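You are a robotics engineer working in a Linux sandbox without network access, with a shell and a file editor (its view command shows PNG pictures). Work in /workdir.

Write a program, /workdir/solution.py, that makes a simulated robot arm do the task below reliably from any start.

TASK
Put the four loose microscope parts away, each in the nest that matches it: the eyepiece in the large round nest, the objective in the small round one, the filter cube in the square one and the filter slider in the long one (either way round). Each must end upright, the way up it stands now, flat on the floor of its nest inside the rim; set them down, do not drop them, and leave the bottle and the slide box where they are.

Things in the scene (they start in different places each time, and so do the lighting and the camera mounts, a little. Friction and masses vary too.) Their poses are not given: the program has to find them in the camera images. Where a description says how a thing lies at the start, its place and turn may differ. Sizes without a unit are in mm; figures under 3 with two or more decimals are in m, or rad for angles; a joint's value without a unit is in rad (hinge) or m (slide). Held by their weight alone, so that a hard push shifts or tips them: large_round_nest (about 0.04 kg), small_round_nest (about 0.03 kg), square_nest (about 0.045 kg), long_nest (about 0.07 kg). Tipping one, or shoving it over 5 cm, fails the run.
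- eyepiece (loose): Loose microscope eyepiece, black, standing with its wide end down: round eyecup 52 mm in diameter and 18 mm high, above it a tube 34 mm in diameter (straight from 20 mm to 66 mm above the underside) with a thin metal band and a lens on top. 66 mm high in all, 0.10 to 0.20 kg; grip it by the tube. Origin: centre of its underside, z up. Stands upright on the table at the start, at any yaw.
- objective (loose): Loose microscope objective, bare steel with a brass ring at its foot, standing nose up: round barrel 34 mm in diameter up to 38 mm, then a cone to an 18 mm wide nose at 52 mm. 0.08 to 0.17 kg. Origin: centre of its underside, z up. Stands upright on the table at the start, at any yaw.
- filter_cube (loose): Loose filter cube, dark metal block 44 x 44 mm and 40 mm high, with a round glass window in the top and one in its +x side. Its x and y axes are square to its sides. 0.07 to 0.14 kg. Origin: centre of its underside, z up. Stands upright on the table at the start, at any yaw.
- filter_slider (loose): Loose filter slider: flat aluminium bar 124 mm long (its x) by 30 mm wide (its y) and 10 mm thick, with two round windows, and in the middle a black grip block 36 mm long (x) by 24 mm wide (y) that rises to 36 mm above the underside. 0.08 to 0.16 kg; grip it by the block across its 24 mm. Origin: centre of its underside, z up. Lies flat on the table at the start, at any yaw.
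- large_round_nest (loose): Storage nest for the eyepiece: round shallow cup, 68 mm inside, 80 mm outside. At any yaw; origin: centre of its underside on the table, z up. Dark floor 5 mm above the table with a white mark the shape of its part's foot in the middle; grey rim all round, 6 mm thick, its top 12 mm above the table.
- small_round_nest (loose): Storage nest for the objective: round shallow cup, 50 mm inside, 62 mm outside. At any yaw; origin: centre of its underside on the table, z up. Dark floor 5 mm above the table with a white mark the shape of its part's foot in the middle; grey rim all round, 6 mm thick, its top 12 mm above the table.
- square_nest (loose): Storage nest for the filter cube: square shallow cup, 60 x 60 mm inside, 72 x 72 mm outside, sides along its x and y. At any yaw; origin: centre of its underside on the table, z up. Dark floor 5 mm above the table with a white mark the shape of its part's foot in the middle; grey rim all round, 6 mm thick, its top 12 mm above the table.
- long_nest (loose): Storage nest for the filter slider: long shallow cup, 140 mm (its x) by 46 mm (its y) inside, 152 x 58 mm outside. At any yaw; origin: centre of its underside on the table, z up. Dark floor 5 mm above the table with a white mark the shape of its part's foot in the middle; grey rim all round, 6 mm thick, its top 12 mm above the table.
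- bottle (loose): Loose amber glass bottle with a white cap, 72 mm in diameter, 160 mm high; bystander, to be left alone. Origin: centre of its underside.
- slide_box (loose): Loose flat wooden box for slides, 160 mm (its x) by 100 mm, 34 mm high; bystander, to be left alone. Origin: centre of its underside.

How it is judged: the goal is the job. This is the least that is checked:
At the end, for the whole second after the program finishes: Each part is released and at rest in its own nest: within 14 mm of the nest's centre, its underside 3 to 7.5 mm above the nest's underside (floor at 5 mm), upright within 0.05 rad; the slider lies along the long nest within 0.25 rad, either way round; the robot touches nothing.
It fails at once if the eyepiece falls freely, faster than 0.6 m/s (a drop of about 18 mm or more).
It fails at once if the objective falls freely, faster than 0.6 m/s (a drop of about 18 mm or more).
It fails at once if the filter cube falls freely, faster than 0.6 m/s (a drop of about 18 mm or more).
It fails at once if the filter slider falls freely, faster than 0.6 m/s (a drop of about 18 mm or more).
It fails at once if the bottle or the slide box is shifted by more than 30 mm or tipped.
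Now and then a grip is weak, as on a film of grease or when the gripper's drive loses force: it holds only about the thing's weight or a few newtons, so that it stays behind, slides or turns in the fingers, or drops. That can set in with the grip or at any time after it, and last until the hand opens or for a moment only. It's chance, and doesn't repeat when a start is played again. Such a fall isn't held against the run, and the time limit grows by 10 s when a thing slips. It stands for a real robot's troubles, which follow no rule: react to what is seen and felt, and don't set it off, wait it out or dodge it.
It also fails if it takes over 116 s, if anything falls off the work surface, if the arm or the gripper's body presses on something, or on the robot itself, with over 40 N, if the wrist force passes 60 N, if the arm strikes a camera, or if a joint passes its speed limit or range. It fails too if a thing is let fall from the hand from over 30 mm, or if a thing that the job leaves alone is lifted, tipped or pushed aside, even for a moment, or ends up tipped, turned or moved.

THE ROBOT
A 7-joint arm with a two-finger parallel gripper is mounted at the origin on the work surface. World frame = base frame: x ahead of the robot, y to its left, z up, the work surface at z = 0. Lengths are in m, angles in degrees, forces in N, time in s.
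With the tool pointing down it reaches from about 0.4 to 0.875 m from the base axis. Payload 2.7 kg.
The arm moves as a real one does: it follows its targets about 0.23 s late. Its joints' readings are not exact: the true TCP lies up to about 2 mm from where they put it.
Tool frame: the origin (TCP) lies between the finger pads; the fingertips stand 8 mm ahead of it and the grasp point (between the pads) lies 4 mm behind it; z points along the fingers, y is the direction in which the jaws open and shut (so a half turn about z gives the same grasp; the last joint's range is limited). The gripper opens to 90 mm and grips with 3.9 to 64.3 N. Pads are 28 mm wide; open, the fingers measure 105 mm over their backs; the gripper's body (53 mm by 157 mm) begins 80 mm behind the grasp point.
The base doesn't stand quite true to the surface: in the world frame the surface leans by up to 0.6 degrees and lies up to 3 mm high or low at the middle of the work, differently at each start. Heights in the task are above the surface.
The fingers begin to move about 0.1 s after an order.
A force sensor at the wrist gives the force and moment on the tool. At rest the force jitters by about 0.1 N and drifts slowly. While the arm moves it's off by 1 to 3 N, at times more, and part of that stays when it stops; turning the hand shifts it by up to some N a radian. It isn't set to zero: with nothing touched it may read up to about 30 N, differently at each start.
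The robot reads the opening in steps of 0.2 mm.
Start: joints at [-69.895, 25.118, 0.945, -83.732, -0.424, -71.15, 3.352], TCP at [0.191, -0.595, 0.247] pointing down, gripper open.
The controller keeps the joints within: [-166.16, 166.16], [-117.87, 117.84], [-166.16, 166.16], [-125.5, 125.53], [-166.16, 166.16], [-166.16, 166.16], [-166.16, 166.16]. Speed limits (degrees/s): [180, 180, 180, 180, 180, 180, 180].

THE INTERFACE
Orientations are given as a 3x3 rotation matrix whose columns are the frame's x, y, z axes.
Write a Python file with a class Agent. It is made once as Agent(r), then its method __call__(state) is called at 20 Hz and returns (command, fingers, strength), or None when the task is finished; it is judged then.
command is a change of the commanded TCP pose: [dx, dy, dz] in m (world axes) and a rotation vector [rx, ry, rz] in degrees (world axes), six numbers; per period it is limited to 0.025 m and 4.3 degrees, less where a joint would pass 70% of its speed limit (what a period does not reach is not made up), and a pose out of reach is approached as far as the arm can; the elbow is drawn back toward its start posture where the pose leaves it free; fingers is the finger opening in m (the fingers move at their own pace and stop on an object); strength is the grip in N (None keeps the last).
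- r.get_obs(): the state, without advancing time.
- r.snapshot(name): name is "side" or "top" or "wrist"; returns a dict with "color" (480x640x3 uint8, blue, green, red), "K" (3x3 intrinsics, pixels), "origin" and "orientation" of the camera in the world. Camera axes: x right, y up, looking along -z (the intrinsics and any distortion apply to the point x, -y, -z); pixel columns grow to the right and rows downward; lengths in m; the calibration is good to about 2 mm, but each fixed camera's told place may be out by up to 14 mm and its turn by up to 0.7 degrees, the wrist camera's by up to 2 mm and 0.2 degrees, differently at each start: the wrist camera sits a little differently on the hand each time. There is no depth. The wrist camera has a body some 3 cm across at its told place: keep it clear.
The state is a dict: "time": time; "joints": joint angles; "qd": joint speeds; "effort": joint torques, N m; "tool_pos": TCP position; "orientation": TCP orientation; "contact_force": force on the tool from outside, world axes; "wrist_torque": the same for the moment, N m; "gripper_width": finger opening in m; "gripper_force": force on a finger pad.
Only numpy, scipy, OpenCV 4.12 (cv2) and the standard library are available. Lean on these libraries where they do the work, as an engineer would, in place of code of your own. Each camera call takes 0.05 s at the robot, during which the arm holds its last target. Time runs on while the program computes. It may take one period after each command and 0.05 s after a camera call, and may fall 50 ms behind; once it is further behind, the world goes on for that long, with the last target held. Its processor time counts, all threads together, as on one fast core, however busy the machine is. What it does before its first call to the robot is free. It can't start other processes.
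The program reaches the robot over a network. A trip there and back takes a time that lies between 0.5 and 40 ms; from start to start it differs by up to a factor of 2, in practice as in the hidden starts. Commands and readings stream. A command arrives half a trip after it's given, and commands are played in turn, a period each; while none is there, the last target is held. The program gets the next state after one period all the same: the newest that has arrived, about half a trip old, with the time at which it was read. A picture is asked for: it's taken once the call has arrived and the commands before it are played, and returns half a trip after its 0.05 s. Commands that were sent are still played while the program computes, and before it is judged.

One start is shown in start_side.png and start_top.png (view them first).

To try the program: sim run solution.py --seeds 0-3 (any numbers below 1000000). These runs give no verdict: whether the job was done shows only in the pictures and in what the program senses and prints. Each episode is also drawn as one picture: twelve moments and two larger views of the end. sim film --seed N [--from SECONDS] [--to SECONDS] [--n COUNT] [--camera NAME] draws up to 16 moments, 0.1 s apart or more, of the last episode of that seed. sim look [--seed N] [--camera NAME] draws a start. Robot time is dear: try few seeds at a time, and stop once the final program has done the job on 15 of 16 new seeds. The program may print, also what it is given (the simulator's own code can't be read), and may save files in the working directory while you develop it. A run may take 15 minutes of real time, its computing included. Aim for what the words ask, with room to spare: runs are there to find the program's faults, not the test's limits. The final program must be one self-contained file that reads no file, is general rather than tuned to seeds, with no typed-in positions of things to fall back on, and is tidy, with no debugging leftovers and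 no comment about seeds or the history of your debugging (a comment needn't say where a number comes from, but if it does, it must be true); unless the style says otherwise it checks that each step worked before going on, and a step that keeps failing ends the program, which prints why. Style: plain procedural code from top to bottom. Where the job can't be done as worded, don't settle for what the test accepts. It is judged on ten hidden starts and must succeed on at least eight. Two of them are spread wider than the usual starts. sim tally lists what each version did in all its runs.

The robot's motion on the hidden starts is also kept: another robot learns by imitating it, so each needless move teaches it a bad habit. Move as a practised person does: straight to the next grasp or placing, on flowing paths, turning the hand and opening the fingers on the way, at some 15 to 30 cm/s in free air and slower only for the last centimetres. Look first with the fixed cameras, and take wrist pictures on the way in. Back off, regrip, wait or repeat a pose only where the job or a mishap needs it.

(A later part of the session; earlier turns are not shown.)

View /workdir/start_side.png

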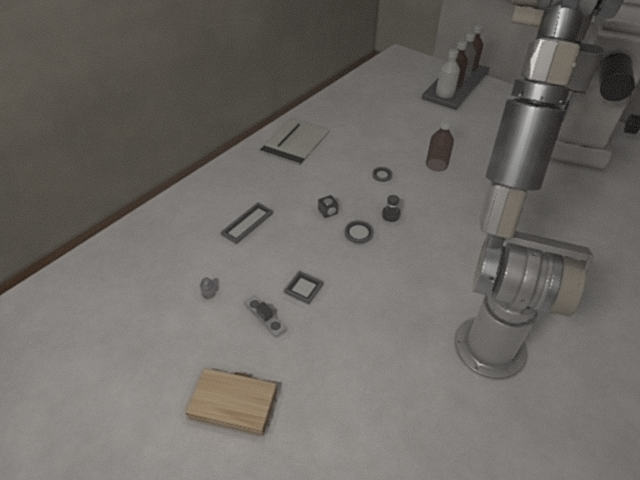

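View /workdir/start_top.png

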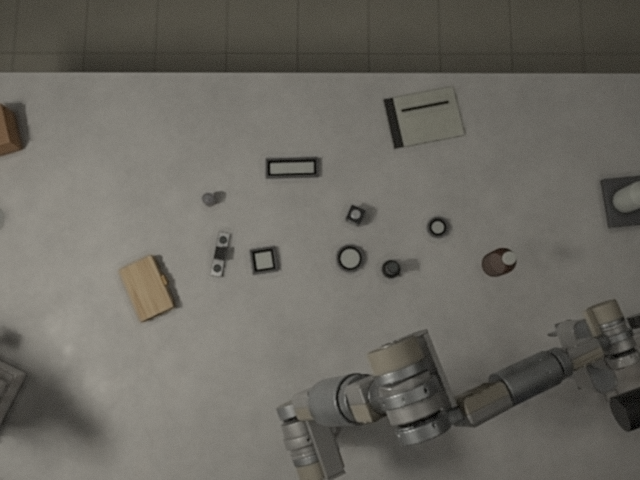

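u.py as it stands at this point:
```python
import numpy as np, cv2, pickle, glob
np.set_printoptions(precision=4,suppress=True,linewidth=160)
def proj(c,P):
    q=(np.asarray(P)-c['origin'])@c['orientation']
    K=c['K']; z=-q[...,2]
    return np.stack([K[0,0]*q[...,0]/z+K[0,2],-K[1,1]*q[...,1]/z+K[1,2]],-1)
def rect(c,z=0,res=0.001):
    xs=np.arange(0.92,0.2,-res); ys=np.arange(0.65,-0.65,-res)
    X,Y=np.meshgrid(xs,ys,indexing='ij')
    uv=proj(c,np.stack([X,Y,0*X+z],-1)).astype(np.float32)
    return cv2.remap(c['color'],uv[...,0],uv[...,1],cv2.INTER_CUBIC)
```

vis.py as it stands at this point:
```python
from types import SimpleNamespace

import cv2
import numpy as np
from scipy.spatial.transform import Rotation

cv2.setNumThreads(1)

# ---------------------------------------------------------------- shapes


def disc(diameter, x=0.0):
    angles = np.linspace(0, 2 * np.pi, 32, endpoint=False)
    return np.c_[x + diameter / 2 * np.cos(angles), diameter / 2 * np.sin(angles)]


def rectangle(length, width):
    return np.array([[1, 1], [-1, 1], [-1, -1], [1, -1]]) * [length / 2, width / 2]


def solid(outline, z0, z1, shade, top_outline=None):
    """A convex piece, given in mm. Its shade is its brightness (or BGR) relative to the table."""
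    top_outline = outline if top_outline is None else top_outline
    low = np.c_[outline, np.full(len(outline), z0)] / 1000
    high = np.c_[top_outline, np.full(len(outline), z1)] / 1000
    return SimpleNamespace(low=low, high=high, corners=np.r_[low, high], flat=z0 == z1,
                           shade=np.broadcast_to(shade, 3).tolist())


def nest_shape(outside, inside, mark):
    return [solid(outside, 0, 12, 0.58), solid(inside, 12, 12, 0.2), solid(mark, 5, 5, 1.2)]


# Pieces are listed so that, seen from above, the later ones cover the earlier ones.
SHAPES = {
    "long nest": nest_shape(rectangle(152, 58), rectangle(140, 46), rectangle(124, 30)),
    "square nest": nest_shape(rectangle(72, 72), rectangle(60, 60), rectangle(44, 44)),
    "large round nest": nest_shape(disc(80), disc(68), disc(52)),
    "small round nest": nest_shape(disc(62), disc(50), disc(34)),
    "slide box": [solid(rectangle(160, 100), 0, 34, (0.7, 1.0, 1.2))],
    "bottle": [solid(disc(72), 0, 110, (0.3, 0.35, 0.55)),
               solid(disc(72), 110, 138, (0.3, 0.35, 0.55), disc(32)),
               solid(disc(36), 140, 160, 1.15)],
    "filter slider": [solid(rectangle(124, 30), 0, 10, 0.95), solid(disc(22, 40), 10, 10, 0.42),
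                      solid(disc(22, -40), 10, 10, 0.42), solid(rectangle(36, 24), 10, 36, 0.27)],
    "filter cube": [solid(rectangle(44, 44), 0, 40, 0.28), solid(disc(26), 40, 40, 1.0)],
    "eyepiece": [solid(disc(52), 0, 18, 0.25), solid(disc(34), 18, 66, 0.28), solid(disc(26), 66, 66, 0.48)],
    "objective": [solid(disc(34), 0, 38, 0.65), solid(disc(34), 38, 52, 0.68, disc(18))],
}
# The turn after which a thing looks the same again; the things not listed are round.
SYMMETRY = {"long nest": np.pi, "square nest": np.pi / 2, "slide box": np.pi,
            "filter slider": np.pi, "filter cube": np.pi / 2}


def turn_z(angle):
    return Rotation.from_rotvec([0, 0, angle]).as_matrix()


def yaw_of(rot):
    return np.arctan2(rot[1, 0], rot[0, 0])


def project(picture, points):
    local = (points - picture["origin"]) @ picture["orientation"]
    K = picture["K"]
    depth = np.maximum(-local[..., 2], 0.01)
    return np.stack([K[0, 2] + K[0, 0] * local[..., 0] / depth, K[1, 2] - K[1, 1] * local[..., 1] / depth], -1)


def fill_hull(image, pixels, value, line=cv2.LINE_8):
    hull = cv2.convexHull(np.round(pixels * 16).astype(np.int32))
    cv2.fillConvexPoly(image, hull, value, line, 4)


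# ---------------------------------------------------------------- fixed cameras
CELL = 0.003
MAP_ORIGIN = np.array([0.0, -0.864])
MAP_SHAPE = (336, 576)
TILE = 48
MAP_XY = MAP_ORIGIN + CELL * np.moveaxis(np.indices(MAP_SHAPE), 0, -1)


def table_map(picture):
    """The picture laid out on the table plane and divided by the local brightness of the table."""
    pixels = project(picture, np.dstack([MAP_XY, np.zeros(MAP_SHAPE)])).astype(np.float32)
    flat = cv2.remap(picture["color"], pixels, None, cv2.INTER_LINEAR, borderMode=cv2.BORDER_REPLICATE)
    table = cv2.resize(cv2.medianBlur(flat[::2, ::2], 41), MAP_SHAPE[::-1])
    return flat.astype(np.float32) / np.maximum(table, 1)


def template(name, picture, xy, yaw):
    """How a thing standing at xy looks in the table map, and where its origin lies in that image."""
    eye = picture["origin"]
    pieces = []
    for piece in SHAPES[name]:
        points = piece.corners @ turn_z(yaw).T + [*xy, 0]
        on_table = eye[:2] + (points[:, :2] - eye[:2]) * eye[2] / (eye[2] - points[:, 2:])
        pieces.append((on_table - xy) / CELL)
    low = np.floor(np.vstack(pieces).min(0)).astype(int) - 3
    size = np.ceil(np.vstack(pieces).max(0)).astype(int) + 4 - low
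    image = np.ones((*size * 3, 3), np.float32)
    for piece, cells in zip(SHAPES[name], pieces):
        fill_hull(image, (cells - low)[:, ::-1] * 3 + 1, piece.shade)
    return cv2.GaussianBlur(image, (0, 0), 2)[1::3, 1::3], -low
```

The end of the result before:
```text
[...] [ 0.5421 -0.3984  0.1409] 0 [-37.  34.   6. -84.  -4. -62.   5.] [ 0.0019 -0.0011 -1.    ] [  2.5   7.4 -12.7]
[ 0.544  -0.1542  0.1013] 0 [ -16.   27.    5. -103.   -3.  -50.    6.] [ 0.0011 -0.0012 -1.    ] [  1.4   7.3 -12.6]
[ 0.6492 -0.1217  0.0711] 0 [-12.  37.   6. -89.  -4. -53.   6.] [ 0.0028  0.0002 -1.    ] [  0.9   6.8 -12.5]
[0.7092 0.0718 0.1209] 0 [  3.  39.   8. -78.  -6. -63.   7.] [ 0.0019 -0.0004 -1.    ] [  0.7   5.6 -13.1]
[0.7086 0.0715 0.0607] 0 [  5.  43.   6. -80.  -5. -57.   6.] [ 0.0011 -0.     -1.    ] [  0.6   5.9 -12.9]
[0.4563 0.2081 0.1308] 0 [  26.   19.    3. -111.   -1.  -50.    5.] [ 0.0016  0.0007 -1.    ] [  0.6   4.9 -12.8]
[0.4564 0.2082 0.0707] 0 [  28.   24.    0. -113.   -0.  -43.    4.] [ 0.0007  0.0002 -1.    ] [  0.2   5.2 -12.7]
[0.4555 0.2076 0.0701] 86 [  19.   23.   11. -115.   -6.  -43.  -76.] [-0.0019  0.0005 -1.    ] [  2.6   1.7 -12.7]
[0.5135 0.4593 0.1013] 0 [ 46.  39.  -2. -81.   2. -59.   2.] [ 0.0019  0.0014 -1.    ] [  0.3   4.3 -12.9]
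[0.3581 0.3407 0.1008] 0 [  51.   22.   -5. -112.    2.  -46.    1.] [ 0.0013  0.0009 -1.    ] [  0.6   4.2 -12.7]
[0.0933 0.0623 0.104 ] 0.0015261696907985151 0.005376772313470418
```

```bash
cd /workdir; python3 - <<'E'
s=open('vis.py').read()
s=s.replace("TILE = 48\n","").replace('''def table_map(picture):''','''def lay_flat(picture):''')
s+='''

def blobs(view):
    """Bounding boxes (x, y corners in cells) of the patches in the work zone that are not bare table."""
    smooth = cv2.GaussianBlur(view, (0, 0), 1)
    reach = np.linalg.norm(MAP_XY, axis=2)
    marked = (smooth.min(2) < 0.78) & (reach > 0.3) & (reach < 0.95) & (MAP_XY[..., 0] > 0.12)
    marked = cv2.morphologyEx(marked.astype(np.uint8), cv2.MORPH_CLOSE, np.ones((5, 5)))
    stats = cv2.connectedComponentsWithStats(marked)[2][1:]
    return [(np.array([row, col]), np.array([row + rows, col + cols]))
            for col, row, cols, rows, area in stats if area > 15 and max(rows, cols) * CELL < 0.4]


def best_match(name, picture, view, low, high):
    """Best (score, xy, yaw) for a thing whose origin lies between the map cells low and high."""
    best = (0.0, MAP_ORIGIN, 0.0)
    centre = MAP_ORIGIN + CELL * (low + high) / 2
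    for yaw in np.arange(0, SYMMETRY.get(name, 0.1) - 0.01, np.pi / 16):
        image, origin = template(name, picture, centre, yaw)
        start = np.maximum(low - origin, 0)
        stop = high - origin + image.shape[:2]
        window = view[start[0]:stop[0], start[1]:stop[1]]
        if window.shape[0] < image.shape[0] or window.shape[1] < image.shape[1]:
            continue
        _, score, _, (col, row) = cv2.minMaxLoc(cv2.matchTemplate(window, image, cv2.TM_CCOEFF_NORMED))
        contrast = window[row:row + image.shape[0], col:col + image.shape[1]].std() / image.std()
        score *= min(1, 1.4 * contrast, 1.4 / max(contrast, 0.01))
        if score > best[0]:
            best = (score, MAP_ORIGIN + CELL * (start + origin + [row, col]), yaw)
    return best
'''
open('vis.py','w').write(s)
E
cat > t1.py <<'E'
from u import *; from vis import *; import time
D=[pickle.load(open(f,'rb')) for f in sorted(glob.glob('data/start*'))]
for d in D:
  for cam in('top','side'):
    t=time.time(); v=lay_flat(d[cam]); B=blobs(v); print(cam,len(B))
    for n in SHAPES:
        if cam=='side' and n not in('objective','eyepiece','filter cube'): continue
        m=sorted([best_match(n,d[cam],v,*b) for b in B],key=lambda x:-x[0])[:4]
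        print('  ',n.ljust(18),' | '.join(f'{s:.2f} {xy[0]:.2f},{xy[1]:.2f}' for s,xy,y in m))
    print(time.time()-t)
E
python3 t1.py
```

```text
top 22
   long nest          0.86 0.35,0.35 | 0.42 0.44,-0.57 | 0.39 0.12,-0.62 | 0.39 0.84,-0.21
   square nest        0.94 0.51,0.46 | 0.83 0.54,-0.15 | 0.53 0.32,0.37 | 0.41 0.14,-0.65
   large round nest   0.96 0.54,-0.15 | 0.83 0.51,0.46 | 0.47 0.32,0.37 | 0.33 0.15,-0.65
   small round nest   0.93 0.65,-0.12 | 0.70 0.71,0.07 | 0.60 0.32,0.38 | 0.55 0.54,-0.44
   slide box          0.22 0.36,0.52 | 0.11 0.43,-0.57 | 0.08 0.12,0.73 | 0.08 0.19,-0.29
   bottle             0.90 0.42,-0.53 | 0.65 0.55,-0.44 | 0.64 0.71,0.06 | 0.57 0.52,-0.14
   filter slider      0.83 0.36,-0.38 | 0.73 0.82,-0.24 | 0.64 0.40,0.47 | 0.64 0.53,-0.42
   filter cube        0.86 0.70,0.07 | 0.81 0.54,-0.43 | 0.76 0.64,-0.12 | 0.57 0.43,0.49
   eyepiece           0.95 0.54,-0.43 | 0.68 0.70,0.07 | 0.65 0.36,-0.40 | 0.54 0.89,-0.22
   objective          0.75 0.46,0.18 | 0.70 0.36,-0.38 | 0.64 0.26,-0.73 | 0.54 0.22,-0.79
1.8488662242889404
side 15
   filter cube        0.96 0.68,0.08 | 0.79 0.52,-0.41 | 0.69 0.15,-0.62 | 0.64 0.34,-0.38
   eyepiece           0.91 0.52,-0.40 | 0.76 0.68,0.08 | 0.69 0.33,-0.34 | 0.68 0.14,-0.62
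   objective          0.88 0.43,0.21 | 0.75 0.14,-0.61 | 0.61 0.30,-0.70 | 0.60 0.34,-0.35
0.22024321556091309
top 17
   long nest          0.86 0.55,0.10 | 0.43 0.35,0.49 | 0.38 0.57,-0.13 | 0.38 0.82,-0.18
   square nest        0.92 0.64,-0.06 | 0.82 0.29,0.36 | 0.53 0.58,0.13 | 0.46 0.38,0.50
   large round nest   0.93 0.29,0.36 | 0.79 0.64,-0.06 | 0.46 0.58,0.13 | 0.38 0.38,0.50
   small round nest   0.93 0.54,-0.16 | 0.74 0.49,-0.43 | 0.63 0.59,0.14 | 0.52 0.53,0.24
   slide box          0.33 0.33,0.51 | 0.12 0.35,-0.53 | 0.09 0.55,0.10 | 0.08 0.36,-0.19
   bottle             0.88 0.37,-0.50 | 0.68 0.54,0.24 | 0.58 0.29,0.34 | 0.55 0.84,-0.21
   filter slider      0.86 0.37,-0.17 | 0.73 0.80,-0.21 | 0.67 0.53,0.23 | 0.67 0.41,0.51
   filter cube        0.92 0.49,-0.43 | 0.83 0.54,-0.16 | 0.76 0.53,0.23 | 0.58 0.51,0.07
   eyepiece           0.92 0.53,0.24 | 0.68 0.49,-0.43 | 0.66 0.37,-0.19 | 0.63 0.54,-0.16
   objective          0.80 0.37,-0.18 | 0.72 0.51,0.42 | 0.54 0.15,-0.30 | 0.53 0.41,0.48
1.667740821838379
side 12
   filter cube        0.90 0.49,-0.45 | 0.80 0.53,0.22 | 0.62 0.41,-0.64 | 0.61 0.53,-0.16
   eyepiece           0.89 0.53,0.22 | 0.73 0.49,-0.45 | 0.60 0.41,-0.61 | 0.57 0.54,-0.18
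   objective          0.95 0.51,0.40 | 0.56 0.48,-0.45 | 0.51 0.53,0.22 | 0.50 0.37,-0.19
0.1665024757385254
top 18
   long nest          0.94 0.47,-0.25 | 0.40 0.84,-0.22 | 0.40 0.14,-0.67 | 0.39 0.37,-0.58
   square nest        0.93 0.65,0.19 | 0.82 0.46,-0.01 | 0.49 0.50,-0.22 | 0.41 0.36,-0.55
   large round nest   0.94 0.46,-0.01 | 0.80 0.65,0.19 | 0.43 0.50,-0.22 | 0.33 0.36,-0.55
   small round nest   0.94 0.41,0.10 | 0.69 0.33,-0.43 | 0.59 0.51,-0.22 | 0.50 0.67,-0.19
   slide box          0.32 0.33,0.50 | 0.27 0.38,0.53 | 0.16 0.29,0.52 | 0.10 0.34,-0.58
   bottle             0.90 0.36,-0.53 | 0.73 0.45,-0.01 | 0.63 0.67,-0.20 | 0.56 0.85,-0.25
   filter slider      0.79 0.41,0.27 | 0.78 0.25,0.46 | 0.73 0.82,-0.25 | 0.72 0.49,0.38
   filter cube        0.81 0.33,-0.42 | 0.77 0.66,-0.19 | 0.71 0.40,0.10 | 0.55 0.51,-0.22
   eyepiece           0.90 0.67,-0.19 | 0.66 0.40,0.26 | 0.61 0.31,-0.45 | 0.57 0.50,0.39
   objective          0.80 0.49,0.39 | 0.62 0.41,0.26 | 0.59 0.22,-0.32 | 0.56 0.66,-0.19
1.6041390895843506
side 14
   filter cube        0.85 0.33,-0.41 | 0.74 0.68,-0.18 | 0.69 0.39,0.13 | 0.56 0.51,0.41
   eyepiece           0.91 0.68,-0.18 | 0.69 0.33,-0.41 | 0.60 0.51,0.41 | 0.59 0.42,0.28
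   objective          0.77 0.51,0.41 | 0.62 0.26,0.46 | 0.60 0.35,-0.75 | 0.57 0.34,-0.75
0.17707347869873047
top 17
   long nest          0.87 0.62,0.15 | 0.40 0.92,-0.29 | 0.37 0.44,-0.59 | 0.36 0.34,0.27
   square nest        0.90 0.36,0.30 | 0.82 0.58,-0.34 | 0.57 0.65,0.12 | 0.46 0.42,-0.55
   large round nest   0.92 0.58,-0.34 | 0.78 0.36,0.30 | 0.49 0.65,0.12 | 0.34 0.43,-0.56
   small round nest   0.95 0.58,-0.16 | 0.59 0.65,0.12 | 0.58 0.46,0.21 | 0.51 0.49,-0.26
   slide box          0.24 0.34,0.49 | 0.11 0.41,-0.59 | 0.09 0.21,-0.29 | 0.09 0.12,-0.56
   bottle             0.90 0.42,-0.55 | 0.67 0.35,0.28 | 0.61 0.49,-0.27 | 0.55 0.87,-0.23
   filter slider      0.84 0.62,-0.02 | 0.73 0.83,-0.23 | 0.65 0.38,0.44 | 0.65 0.55,0.29
   filter cube        0.78 0.46,0.21 | 0.78 0.49,-0.26 | 0.77 0.58,-0.16 | 0.58 0.58,0.19
   eyepiece           0.92 0.49,-0.26 | 0.69 0.45,0.18 | 0.63 0.55,0.29 | 0.56 0.91,-0.22
   objective          0.83 0.55,0.29 | 0.57 0.27,-0.75 | 0.56 0.41,0.44 | 0.51 0.62,-0.02
1.4960622787475586
side 11
   filter cube        0.88 0.46,0.22 | 0.75 0.48,-0.25 | 0.63 0.47,-0.63 | 0.62 0.56,-0.12
   eyepiece           0.85 0.48,-0.24 | 0.67 0.46,0.21 | 0.60 0.45,-0.61 | 0.58 0.55,0.31
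   objective          0.74 0.55,0.31 | 0.54 0.27,0.45 | 0.52 0.48,-0.24 | 0.52 0.62,-0.00
0.15154051780700684
top 19
   long nest          0.84 0.57,0.40 | 0.38 0.40,-0.59 | 0.37 0.82,-0.21 | 0.37 0.51,-0.15
   square nest        0.93 0.54,-0.17 | 0.84 0.63,0.16 | 0.52 0.59,0.43 | 0.45 0.39,-0.55
   large round nest   0.95 0.63,0.16 | 0.80 0.54,-0.17 | 0.44 0.59,0.43 | 0.33 0.39,-0.55
   small round nest   0.95 0.35,-0.26 | 0.72 0.44,0.06 | 0.63 0.60,0.44 | 0.56 0.45,0.24
   slide box          0.37 0.35,0.48 | 0.37 0.35,0.48 | 0.11 0.37,-0.54 | 0.09 0.45,0.03
   bottle             0.90 0.39,-0.55 | 0.65 0.45,0.25 | 0.55 0.84,-0.23 | 0.54 0.52,-0.16
   filter slider      0.83 0.45,-0.39 | 0.73 0.85,-0.22 | 0.64 0.46,0.49 | 0.64 0.47,0.25
   filter cube        0.89 0.43,0.06 | 0.79 0.44,0.24 | 0.75 0.34,-0.25 | 0.63 0.46,-0.40
   eyepiece           0.93 0.45,0.24 | 0.77 0.46,-0.40 | 0.68 0.43,0.06 | 0.55 0.87,-0.22
   objective          0.81 0.66,-0.20 | 0.67 0.45,-0.39 | 0.65 0.46,0.52 | 0.52 0.20,-0.29
1.7136764526367188
side 14
   filter cube        0.73 0.45,0.25 | 0.73 0.44,0.07 | 0.67 0.46,-0.37 | 0.62 0.44,-0.65
   eyepiece           0.86 0.45,0.25 | 0.83 0.45,-0.35 | 0.62 0.44,-0.62 | 0.53 0.44,0.07
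   objective          0.88 0.66,-0.19 | 0.67 0.46,-0.38 | 0.60 0.44,0.26 | 0.58 0.44,0.54
0.17193341255187988
top 15
   long nest          0.90 0.54,-0.25 | 0.44 0.63,0.22 | 0.40 0.91,-0.29 | 0.39 0.40,0.33
   square nest        0.93 0.43,0.35 | 0.79 0.66,0.24 | 0.50 0.56,-0.29 | 0.44 0.41,-0.55
   large round nest   0.93 0.65,0.24 | 0.81 0.43,0.35 | 0.41 0.56,-0.29 | 0.36 0.41,-0.55
   small round nest   0.93 0.46,0.18 | 0.70 0.42,-0.19 | 0.57 0.56,-0.29 | 0.55 0.58,0.18
   slide box          0.39 0.40,0.52 | 0.12 0.43,-0.55 | 0.10 0.62,0.21 | 0.09 0.14,-0.31
   bottle             0.90 0.41,-0.53 | 0.58 0.86,-0.24 | 0.58 0.59,0.18 | 0.49 0.42,0.32
   filter slider      0.92 0.70,-0.12 | 0.72 0.86,-0.23 | 0.60 0.49,0.53 | 0.60 0.39,-0.54
   filter cube        0.87 0.42,-0.19 | 0.78 0.46,0.18 | 0.76 0.58,0.18 | 0.54 0.52,-0.20
   eyepiece           0.91 0.58,0.18 | 0.61 0.72,-0.12 | 0.60 0.42,-0.19 | 0.58 0.89,-0.23
   objective          0.76 0.70,-0.12 | 0.61 0.49,0.55 | 0.56 0.14,-0.32 | 0.55 0.58,0.17
1.404996395111084
side 9
   filter cube        0.84 0.42,-0.19 | 0.73 0.59,0.19 | 0.71 0.46,0.20 | 0.65 0.73,-0.11
   eyepiece           0.83 0.59,0.19 | 0.66 0.42,-0.19 | 0.61 0.47,0.19 | 0.60 0.45,-0.61
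   objective          0.89 0.47,-0.09 | 0.52 0.59,0.19 | 0.48 0.70,-0.10 | 0.43 0.45,0.40
0.13068175315856934
top 17
   long nest          0.96 0.71,-0.05 | 0.40 0.41,-0.56 | 0.39 0.13,-0.65 | 0.39 0.86,-0.34
   square nest        0.91 0.39,0.35 | 0.83 0.60,-0.27 | 0.52 0.75,-0.06 | 0.46 0.40,-0.53
   large round nest   0.94 0.60,-0.27 | 0.79 0.39,0.35 | 0.45 0.75,-0.06 | 0.38 0.40,-0.53
   small round nest   0.95 0.67,0.11 | 0.65 0.52,0.41 | 0.61 0.76,-0.05 | 0.48 0.48,0.05
   slide box          0.27 0.39,0.50 | 0.15 0.41,0.53 | 0.11 0.41,-0.52 | 0.08 0.19,-0.28
   bottle             0.88 0.39,-0.52 | 0.63 0.52,0.40 | 0.56 0.85,-0.23 | 0.56 0.68,0.11
   filter slider      0.89 0.31,-0.30 | 0.73 0.81,-0.24 | 0.68 0.48,0.04 | 0.67 0.68,-0.08
   filter cube        0.84 0.51,0.40 | 0.79 0.66,0.10 | 0.76 0.48,0.05 | 0.50 0.32,-0.31
   eyepiece           0.90 0.48,0.05 | 0.69 0.51,0.40 | 0.67 0.32,-0.31 | 0.56 0.66,0.11
   objective          0.69 0.50,-0.20 | 0.63 0.31,-0.30 | 0.58 0.25,-0.73 | 0.55 0.21,-0.31
1.5513935089111328
side 17
   filter cube        0.90 0.51,0.41 | 0.82 0.48,0.06 | 0.65 0.65,0.13 | 0.63 0.44,-0.61
   eyepiece           0.93 0.48,0.06 | 0.78 0.31,-0.27 | 0.69 0.51,0.41 | 0.64 0.27,-0.57
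   objective          0.93 0.50,-0.17 | 0.76 0.16,-0.62 | 0.60 0.32,-0.29 | 0.57 0.29,-0.59
0.21408557891845703
top 16
   long nest          0.91 0.37,-0.34 | 0.46 0.13,-0.61 | 0.38 0.36,-0.55 | 0.37 0.84,-0.21
   square nest        0.93 0.43,-0.09 | 0.81 0.67,-0.22 | 0.57 0.36,-0.38 | 0.45 0.35,-0.52
   large round nest   0.92 0.67,-0.22 | 0.81 0.43,-0.09 | 0.47 0.36,-0.38 | 0.38 0.35,-0.52
   small round nest   0.92 0.65,0.15 | 0.65 0.55,-0.38 | 0.53 0.37,-0.39 | 0.49 0.51,0.27
   slide box          0.37 0.40,0.48 | 0.11 0.32,-0.53 | 0.09 0.47,0.25 | 0.09 0.22,-0.29
   bottle             0.88 0.35,-0.50 | 0.72 0.42,-0.08 | 0.60 0.54,-0.39 | 0.58 0.51,0.28
   filter slider      0.83 0.30,0.33 | 0.75 0.31,0.46 | 0.72 0.87,-0.22 | 0.68 0.49,0.27
   filter cube        0.87 0.55,-0.38 | 0.78 0.64,0.15 | 0.76 0.51,0.27 | 0.58 0.29,0.34
   eyepiece           0.91 0.51,0.27 | 0.70 0.55,-0.38 | 0.67 0.29,0.33 | 0.56 0.64,0.15
   objective          0.64 0.24,-0.30 | 0.62 0.30,0.49 | 0.61 0.30,0.33 | 0.57 0.50,0.27
1.487269401550293
side 12
   filter cube        0.87 0.55,-0.36 | 0.72 0.63,0.17 | 0.72 0.51,0.28 | 0.61 0.39,-0.59
   eyepiece           0.91 0.51,0.28 | 0.72 0.55,-0.36 | 0.69 0.30,0.34 | 0.63 0.39,-0.60
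   objective          0.64 0.34,-0.35 | 0.62 0.32,0.44 | 0.57 0.55,-0.36 | 0.56 0.50,0.29
0.16809749603271484
```

```bash
cd /workdir; python3 -c "
from u import *; from vis import *
D=[pickle.load(open(f,'rb')) for f in sorted(glob.glob('data/start*'))]
o=[np.hstack([lay_flat(d[c])[::-1,::-1][:300,60:-60] for c in ('top','side')]) for d in (D[7],D[5],D[2])]
cv2.imwrite('m.png',cv2.resize(np.clip(np.vstack(o)*180,0,255).astype(np.uint8),None,fx=2,fy=2))"
```

View /workdir/m.png

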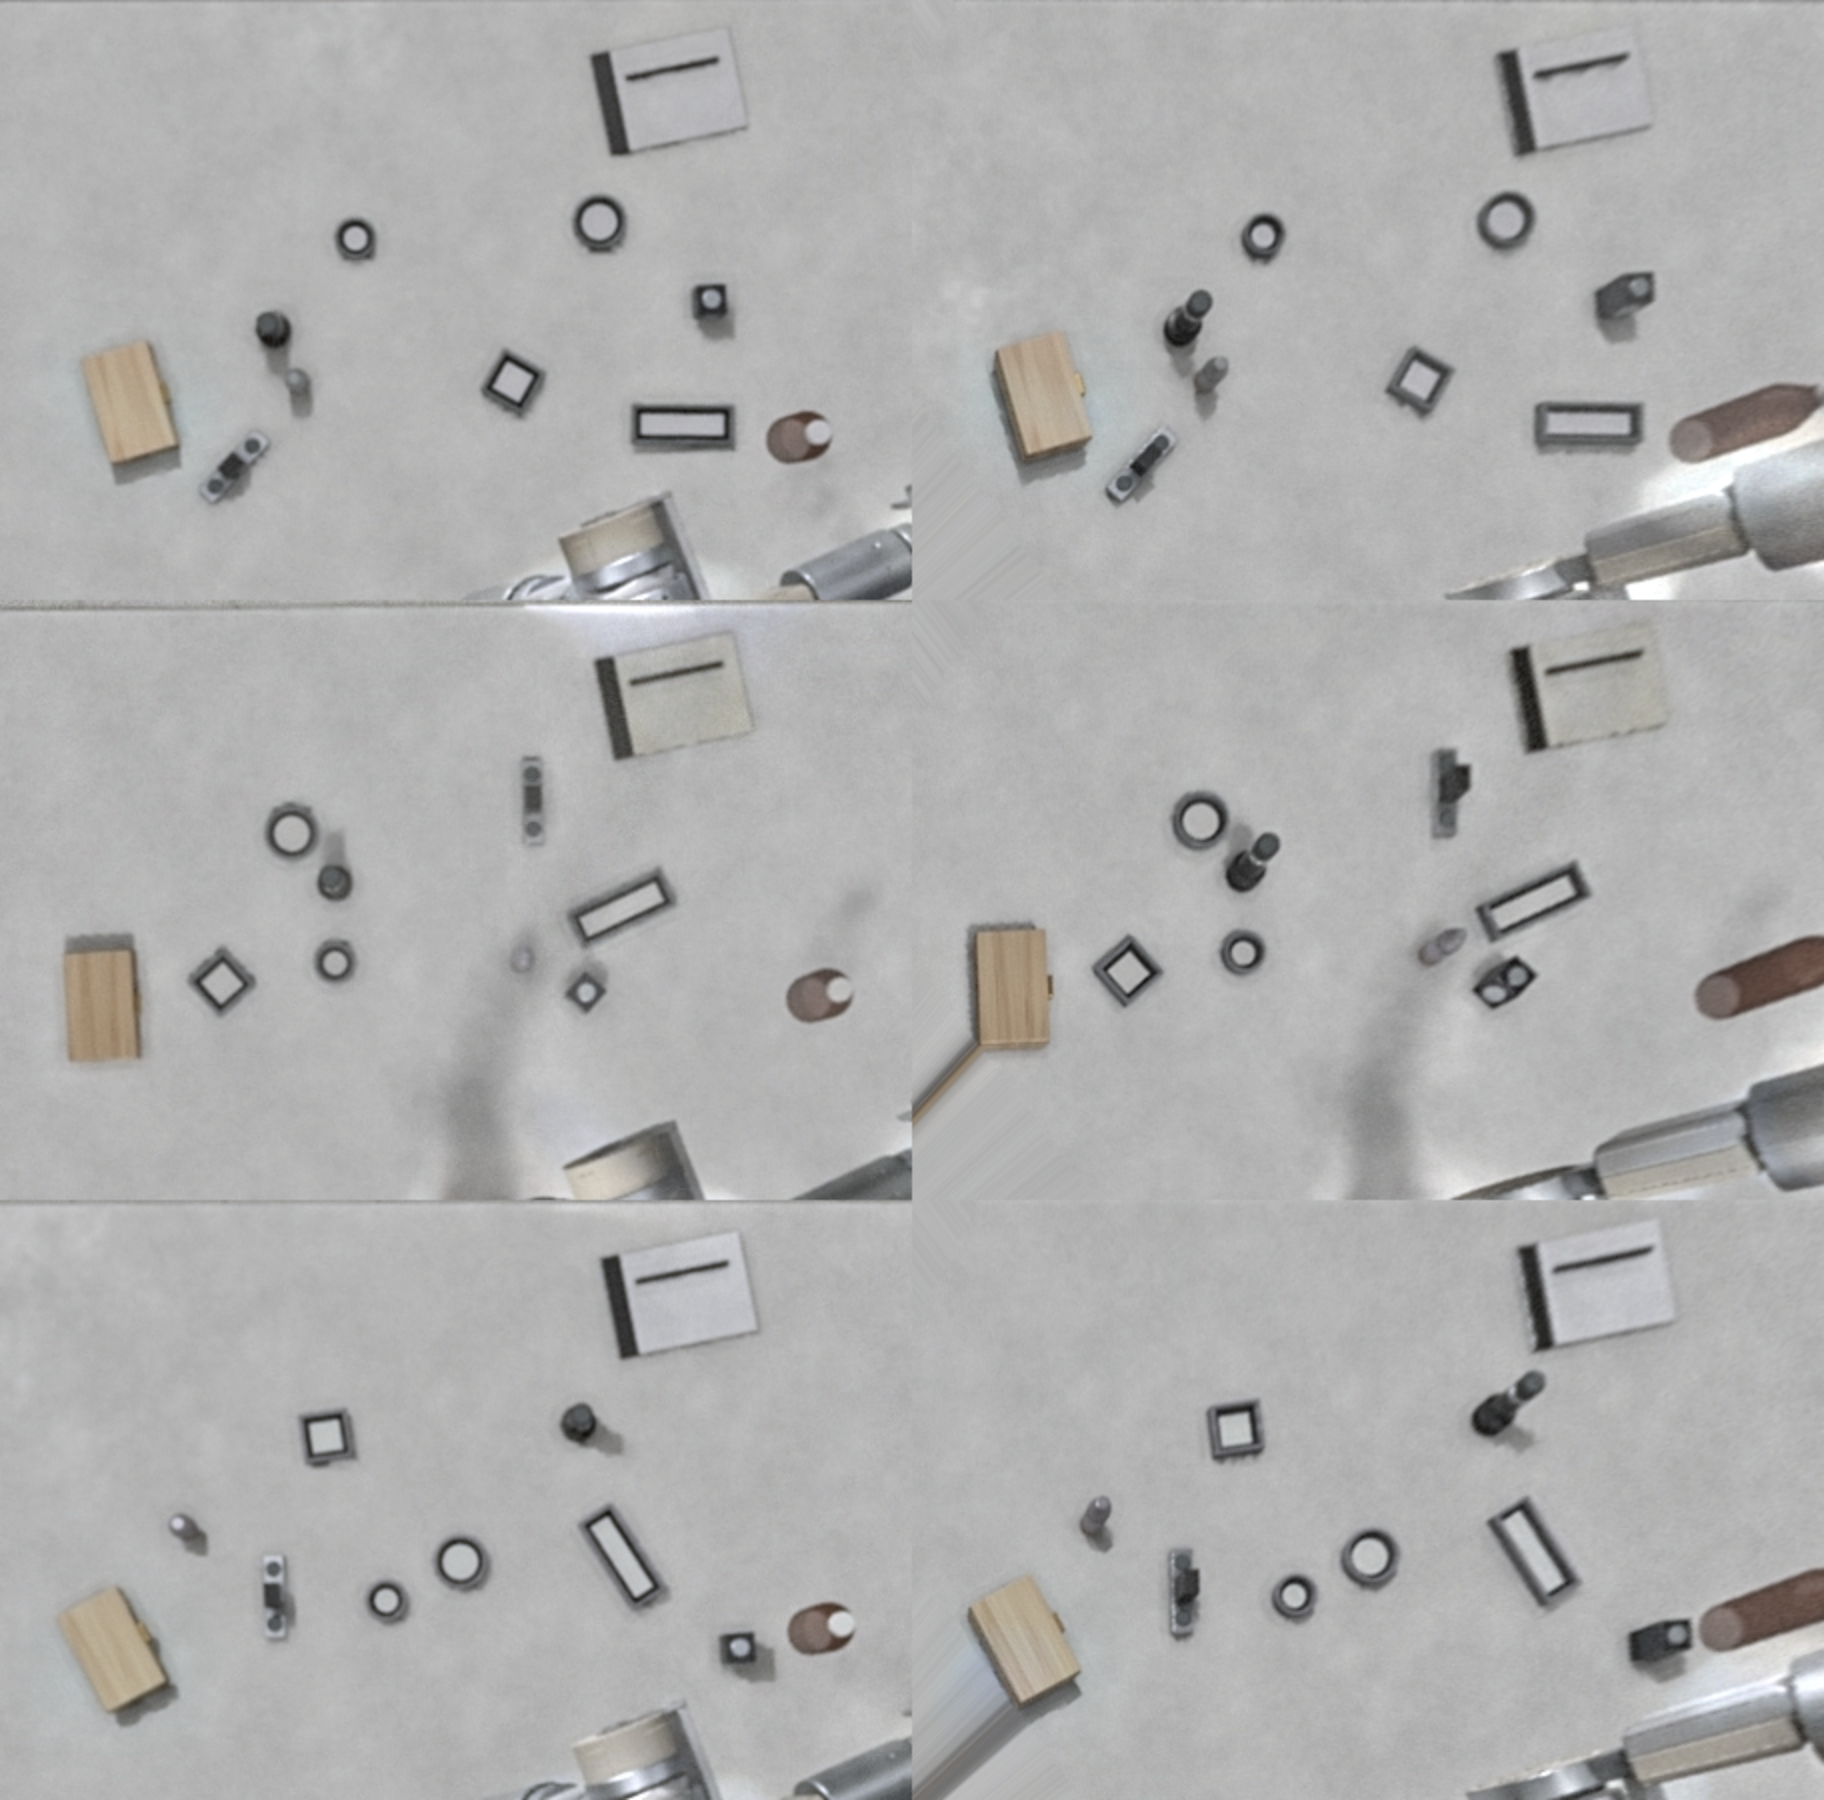

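```bash
cd /workdir; python3 - <<'E'
s=open('vis.py').read()
s=s[:s.index("# ---------------------------------------------------------------- fixed cameras")]
s=s.replace("its shade","").replace("Its shade is its brightness (or BGR) relative","Its shade is its brightness relative").replace('''flat=z0 == z1,
                           shade=np.broadcast_to(shade, 3).tolist())''','flat=z0 == z1, shade=shade)')
s=s.replace("(0.7, 1.0, 1.2)","1.6").replace("(0.3, 0.35, 0.55)","0.42")
s+='''# ---------------------------------------------------------------- fixed cameras
CELL = 0.003
MAP_ORIGIN = np.array([0.0, -0.864])
MAP_SHAPE = (336, 576)
MAP_XY = MAP_ORIGIN + CELL * np.moveaxis(np.indices(MAP_SHAPE), 0, -1)
MAP_REACH = np.linalg.norm(MAP_XY, axis=2)
WORK_ZONE = (MAP_REACH > 0.3) & (MAP_REACH < 0.92) & (MAP_XY[..., 0] > 0.12)


def table_view(picture):
    """The picture laid out on the table plane, as brightness and redness relative to the bare table."""
    pixels = project(picture, np.dstack([MAP_XY, np.zeros(MAP_SHAPE)])).astype(np.float32)
    flat = cv2.remap(picture["color"], pixels, None, cv2.INTER_LINEAR, borderMode=cv2.BORDER_REPLICATE)
    table = cv2.resize(cv2.medianBlur(flat[::2, ::2], 41), MAP_SHAPE[::-1])
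    ratio = (flat.astype(np.float32) + 1) / (table.astype(np.float32) + 1)
    return SimpleNamespace(eye=picture["origin"], grey=ratio.mean(2),
                           red=(ratio[..., 2] + 0.1) / (ratio[..., 0] + 0.1))


def outlines(name, view, xy, yaw):
    """The corners of each piece of a standing thing as the view shows them, in map cells."""
    pieces = []
    for piece in SHAPES[name]:
        ray = piece.corners @ turn_z(yaw).T + [*xy, 0] - view.eye
        pieces.append((view.eye[:2] - ray[:, :2] * view.eye[2] / ray[:, 2:] - MAP_ORIGIN) / CELL)
    return pieces


def erase(name, view, xy, yaw):
    covered = np.zeros(MAP_SHAPE, np.uint8)
    for cells in outlines(name, view, xy, yaw):
        fill_hull(covered, cells[:, ::-1], 1)
    covered = cv2.dilate(covered, np.ones((5, 5))) > 0
    view.grey[covered] = view.red[covered] = 1


def patches(view):
    """Bounding boxes (row, column, end row, end column) of what is not bare table."""
    marked = (cv2.blur(view.grey, (3, 3)) < 0.82) | (cv2.blur(view.red, (3, 3)) > 1.3)
    marked = cv2.morphologyEx((marked & WORK_ZONE).astype(np.uint8), cv2.MORPH_CLOSE, np.ones((5, 5)))
    stats = cv2.connectedComponentsWithStats(marked)[2][1:]
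    return [(row, col, row + rows, col + cols) for col, row, cols, rows, area in stats if area > 30]


def detail(image):
    return image - cv2.GaussianBlur(image, (0, 0), 4)


def best_match(name, view, box, yaws):
    """The best (score, xy, yaw) for a thing whose origin lies in a box of map cells."""
    layer = view.red if name == "slide box" else view.grey
    low, high = np.array(box[:2]), np.array(box[2:])
    centre = (low + high) // 2
    best = (0.0, MAP_ORIGIN + CELL * centre, 0.0)
    for yaw in yaws:
        pieces = [cells - centre for cells in outlines(name, view, MAP_ORIGIN + CELL * centre, yaw)]
        first = np.floor(np.vstack(pieces).min(0)).astype(int) - 4
        size = np.ceil(np.vstack(pieces).max(0)).astype(int) + 5 - first
        drawing = np.ones(size * 2, np.float32)
        for piece, cells in zip(SHAPES[name], pieces):
            fill_hull(drawing, (cells - first)[:, ::-1] * 2, piece.shade)
        template = detail(cv2.GaussianBlur(drawing, (0, 0), 1.4)[::2, ::2])
        start, stop = np.maximum(low + first, 0), np.minimum(high + first + size, MAP_SHAPE)
        if (stop - start < size).any():
            continue
        window = detail(layer[start[0]:stop[0], start[1]:stop[1]])
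        _, score, _, (col, row) = cv2.minMaxLoc(cv2.matchTemplate(window, template, cv2.TM_CCOEFF_NORMED))
        contrast = window[row:row + size[0], col:col + size[1]].std() / template.std()
        score *= min(1, 1.8 * contrast, 1.8 / max(contrast, 0.01))
        if score > best[0]:
            best = (score, MAP_ORIGIN + CELL * (start - first + [row, col]), yaw)
    return best


def box_around(xy, radius):
    return tuple(np.round((np.r_[xy - radius, xy + radius] - np.tile(MAP_ORIGIN, 2)) / CELL).astype(int))


def matches(name, view, seen):
    """The best match of a thing in each patch that is large enough for it. `seen` keeps earlier results."""
    size = np.ptp(SHAPES[name][0].low[:, 0]) / CELL
    yaws = np.arange(0, SYMMETRY.get(name, 0.1) - 0.01, np.pi / 16)
    boxes = [box for box in patches(view) if np.hypot(box[2] - box[0], box[3] - box[1]) > 0.75 * size]
    for box in boxes:
        if (name, box) not in seen:
            seen[name, box] = best_match(name, view, box, yaws)
    return [seen[name, box] for box in boxes]


def survey(top_picture, side_picture):
    """Finds the things in the fixed cameras, the plainest first, taking each out of both views.

    Returns {name: (xy, yaw)} in the top camera's reckoning. The bare steel objective hardly shows from
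    above, so it is sought last, in what is left of both views.
    """
    top, side = table_view(top_picture), table_view(side_picture)
    found, seen, shifts = {}, {}, []
    wanted = [name for name in SHAPES if name != "objective"]
    while wanted:
        options = [(*match, name) for name in wanted for match in matches(name, top, seen)]
        score, xy, yaw, name = max(options, key=lambda option: option[0], default=(0, None, 0, None))
        if DEBUG: print('  ',name,round(score,2),xy,[round(o[0],2) for o in sorted(options,key=lambda o:-o[0]) if o[3]==name][1:2],end=' ')
        if score < 0.55:
            break
        wanted.remove(name)
        found[name] = xy, yaw
        erase(name, top, xy, yaw)
        side_score, side_xy, _ = best_match(name, side, box_around(xy, 0.05), [yaw])
        if DEBUG: print(round(side_score,2),side_xy-xy)
        if side_score > 0.5:
            erase(name, side, side_xy, yaw)
            shifts.append(side_xy - xy)
    shift = np.median(shifts, axis=0) if shifts else np.zeros(2)
    places = [xy for _, xy, _ in matches("objective", top, {})]
    places += [xy - shift for _, xy, _ in matches("objective", side, {})]
    options = []
    for xy in places:
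        side_score, side_xy, _ = best_match("objective", side, box_around(xy + shift, 0.02), [0])
        top_score, top_xy, _ = best_match("objective", top, box_around(side_xy - shift, 0.012), [0])
        options.append(((2 * side_score + top_score) / 3, (top_xy + side_xy - shift) / 2))
    if DEBUG: print('   objective',[(round(s,2),xy.round(2)) for s,xy in sorted(options,key=lambda o:-o[0])[:5]])
    score, xy = max(options, key=lambda option: option[0], default=(0, None))
    if score > 0.45:
        found["objective"] = xy, 0.0
    return found
DEBUG=False
'''
open('vis.py','w').write(s)
E
cat > t1.py <<'E'
from u import *; import vis; import time
vis.DEBUG=True
D=[pickle.load(open(f,'rb')) for f in sorted(glob.glob('data/start*'))]
for d in D:
    t=time.time(); f=vis.survey(d['top'],d['side']); print(len(f),time.time()-t)
E
python3 t1.py
```

```text
   large round nest 0.95 [ 0.543 -0.153] [0.74] 0.95 [-0.021  0.018]
   small round nest 0.93 [ 0.648 -0.123] [0.65] 0.93 [-0.024  0.018]
   square nest 0.91 [0.513 0.462] [0.43] 0.92 [-0.024  0.   ]
   eyepiece 0.87 [ 0.54  -0.435] [0.58] 0.69 [-0.021  0.027]
   filter cube 0.84 [0.702 0.069] [0.55] 0.88 [-0.027  0.015]
   long nest 0.79 [0.354 0.345] [0.39] 0.74 [-0.018  0.   ]
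   bottle 0.76 [ 0.42  -0.528] [0.32] 0.61 [-0.012  0.021]
   filter slider 0.63 [ 0.789 -0.243] [0.5] 0.34 [0.    0.033]
   slide box 0.39 [0.363 0.525] [np.float32(0.09)]    objective [(0.67, array([0.46, 0.19])), (0.67, array([0.46, 0.19])), (0.52, array([ 0.36, -0.38])), (0.5, array([ 0.17, -0.63])), (0.47, array([ 0.36, -0.37]))]
9 0.5919945240020752
   large round nest 0.95 [0.291 0.363] [0.73] 0.95 [ 0.006 -0.027]
   small round nest 0.94 [ 0.543 -0.165] [0.67] 0.94 [ 0.003 -0.024]
   square nest 0.93 [ 0.639 -0.06 ] [np.float32(0.49)] 0.95 [ 0.    -0.024]
   filter cube 0.9 [ 0.486 -0.426] [0.71] 0.78 [ 0.006 -0.024]
   eyepiece 0.87 [0.528 0.237] [0.39] 0.77 [ 0.003 -0.024]
   long nest 0.85 [0.552 0.105] [0.46] 0.9 [ 0.003 -0.024]
   filter slider 0.73 [ 0.363 -0.174] [0.64] 0.63 [ 0.003 -0.024]
   bottle 0.72 [ 0.366 -0.501] [0.45] 0.57 [ 0.006 -0.033]
   slide box 0.48 [0.324 0.513] [np.float32(0.11)]    objective [(0.79, array([0.51, 0.42])), (0.79, array([0.51, 0.42])), (0.5, array([ 0.12, -0.62])), (0.37, array([ 0.25, -0.71])), (0.35, array([0.26, 0.47]))]
9 0.5293841361999512
   long nest 0.94 [ 0.471 -0.249] [0.42] 0.91 [0.006 0.006]
   large round nest 0.93 [ 0.462 -0.009] [0.71] 0.91 [0.006 0.009]
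   small round nest 0.93 [0.405 0.102] [0.67] 0.9 [0.003 0.012]
   square nest 0.9 [0.651 0.192] [0.4] 0.91 [0.006 0.009]
   filter cube 0.85 [ 0.333 -0.42 ] [0.67] 0.79 [0.003 0.006]
   eyepiece 0.81 [ 0.666 -0.183] [np.float32(0.34)] 0.78 [0.009 0.003]
   bottle 0.77 [ 0.36  -0.534] [0.32] 0.6 [0.003 0.   ]
   filter slider 0.69 [0.411 0.27 ] [0.61] 0.66 [0.003 0.012]
   slide box 0.43 [0.33  0.504] [np.float32(0.08)]    objective [(0.56, array([0.51, 0.4 ])), (0.56, array([0.51, 0.4 ])), (0.5, array([0.26, 0.45])), (0.5, array([ 0.18, -0.7 ])), (0.5, array([0.24, 0.49]))]
9 0.5192315578460693
   small round nest 0.96 [ 0.585 -0.159] [0.59] 0.95 [0.    0.015]
   large round nest 0.94 [ 0.585 -0.339] [0.71] 0.9 [0.    0.018]
   square nest 0.91 [0.357 0.303] [0.48] 0.92 [0.    0.006]
   eyepiece 0.86 [ 0.486 -0.261] [0.61] 0.68 [0.003 0.015]
   long nest 0.85 [0.618 0.153] [0.43] 0.8 [0.    0.009]
   filter cube 0.84 [0.462 0.207] [0.52] 0.81 [0.    0.009]
   bottle 0.76 [ 0.423 -0.549] [np.float32(0.28)] 0.58 [0.003 0.021]
   filter slider 0.67 [ 0.618 -0.015] [0.61] 0.72 [0.003 0.012]
   slide box 0.4 [0.342 0.495] [np.float32(0.09)]    objective [(0.61, array([0.55, 0.29])), (0.61, array([0.55, 0.29])), (0.49, array([ 0.47, -0.32])), (0.48, array([ 0.47, -0.32])), (0.4, array([0.44, 0.16]))]
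9 0.5670409202575684
   small round nest 0.95 [ 0.345 -0.255] [0.65] 0.92 [0.009 0.006]
   large round nest 0.95 [0.627 0.165] [0.72] 0.93 [0.003 0.009]
   square nest 0.92 [ 0.543 -0.171] [0.41] 0.93 [0.006 0.009]
   filter cube 0.89 [0.435 0.06 ] [0.73] 0.77 [0.006 0.006]
   eyepiece 0.87 [0.444 0.243] [0.48] 0.76 [0.003 0.003]
   long nest 0.78 [0.567 0.402] [0.48] 0.73 [-0.003  0.006]
   bottle 0.74 [ 0.39  -0.552] [0.31] 0.63 [0.015 0.006]
   filter slider 0.69 [0.462 0.495] [0.66] 0.08 [0.045 0.003]
   slide box 0.21 [0.384 0.447] [np.float32(0.12)]    objective [(0.78, array([ 0.65, -0.2 ])), (0.78, array([ 0.65, -0.2 ])), (0.59, array([ 0.45, -0.39])), (0.57, array([ 0.42, -0.34])), (0.56, array([0.49, 0.26]))]
9 0.6114563941955566
   small round nest 0.94 [0.462 0.18 ] [0.65] 0.95 [0.012 0.009]
   square nest 0.93 [0.432 0.348] [0.74] 0.88 [0.012 0.012]
   large round nest 0.92 [0.654 0.243] [0.39] 0.92 [0.015 0.009]
   long nest 0.87 [ 0.543 -0.249] [np.float32(0.45)] 0.92 [0.006 0.006]
   filter slider 0.87 [ 0.702 -0.117] [0.59] 0.7 [0.009 0.006]
   eyepiece 0.86 [0.579 0.177] [0.64] 0.77 [0.015 0.009]
   filter cube 0.85 [ 0.414 -0.192] [0.43] 0.78 [0.009 0.006]
   bottle 0.75 [ 0.408 -0.531] [0.27] 0.64 [0.006 0.   ]
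   slide box 0.51 [0.396 0.522] [np.float32(0.08)]    objective [(np.float32(0.66), array([ 0.46, -0.1 ])), (np.float32(0.66), array([ 0.46, -0.1 ])), (0.56, array([ 0.13, -0.63])), (0.51, array([0.64, 0.18])), (0.51, array([0.64, 0.18]))]
9 0.5089571475982666
   small round nest 0.96 [0.666 0.108] [0.64] 0.96 [0.003 0.006]
   long nest 0.96 [ 0.711 -0.054] [0.43] 0.95 [0.006 0.009]
   large round nest 0.93 [ 0.603 -0.27 ] [0.72] 0.94 [0.006 0.012]
   square nest 0.9 [0.39  0.345] [0.42] 0.93 [0.    0.003]
   eyepiece 0.83 [0.477 0.054] [0.55] 0.76 [0.003 0.003]
   filter cube 0.82 [0.51  0.402] [0.43] 0.8 [0.    0.003]
   filter slider 0.78 [ 0.309 -0.297] [0.62] 0.73 [0.006 0.009]
   bottle 0.73 [ 0.393 -0.519] [0.26] 0.61 [0.009 0.006]
   slide box 0.44 [0.387 0.504] [np.float32(0.08)]    objective [(0.74, array([ 0.5 , -0.18])), (0.52, array([ 0.16, -0.62])), (0.51, array([ 0.17, -0.67])), (0.51, array([ 0.5 , -0.19])), (np.float32(0.37), array([ 0.12, -0.44]))]
9 0.5489094257354736
   large round nest 0.94 [ 0.672 -0.216] [0.75] 0.94 [0.    0.012]
   square nest 0.92 [ 0.432 -0.087] [0.56] 0.91 [0.    0.012]
   small round nest 0.91 [0.648 0.147] [0.64] 0.94 [0.    0.012]
   long nest 0.89 [ 0.369 -0.339] [0.54] 0.9 [0.    0.012]
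   eyepiece 0.86 [0.51 0.27] [0.59] 0.77 [0.    0.012]
   filter cube 0.85 [ 0.549 -0.378] [0.43] 0.75 [0.    0.015]
   bottle 0.72 [ 0.345 -0.501] [0.28] 0.57 [0.003 0.009]
   filter slider 0.71 [0.306 0.33 ] [0.6] 0.66 [0.    0.009]
   slide box 0.46 [0.399 0.48 ] [np.float32(0.14)]    objective [(0.62, array([0.43, 0.23])), (0.52, array([0.42, 0.23])), (0.48, array([ 0.17, -0.62])), (0.47, array([0.32, 0.43])), (0.46, array([0.32, 0.43]))]
9 0.5334205627441406
```

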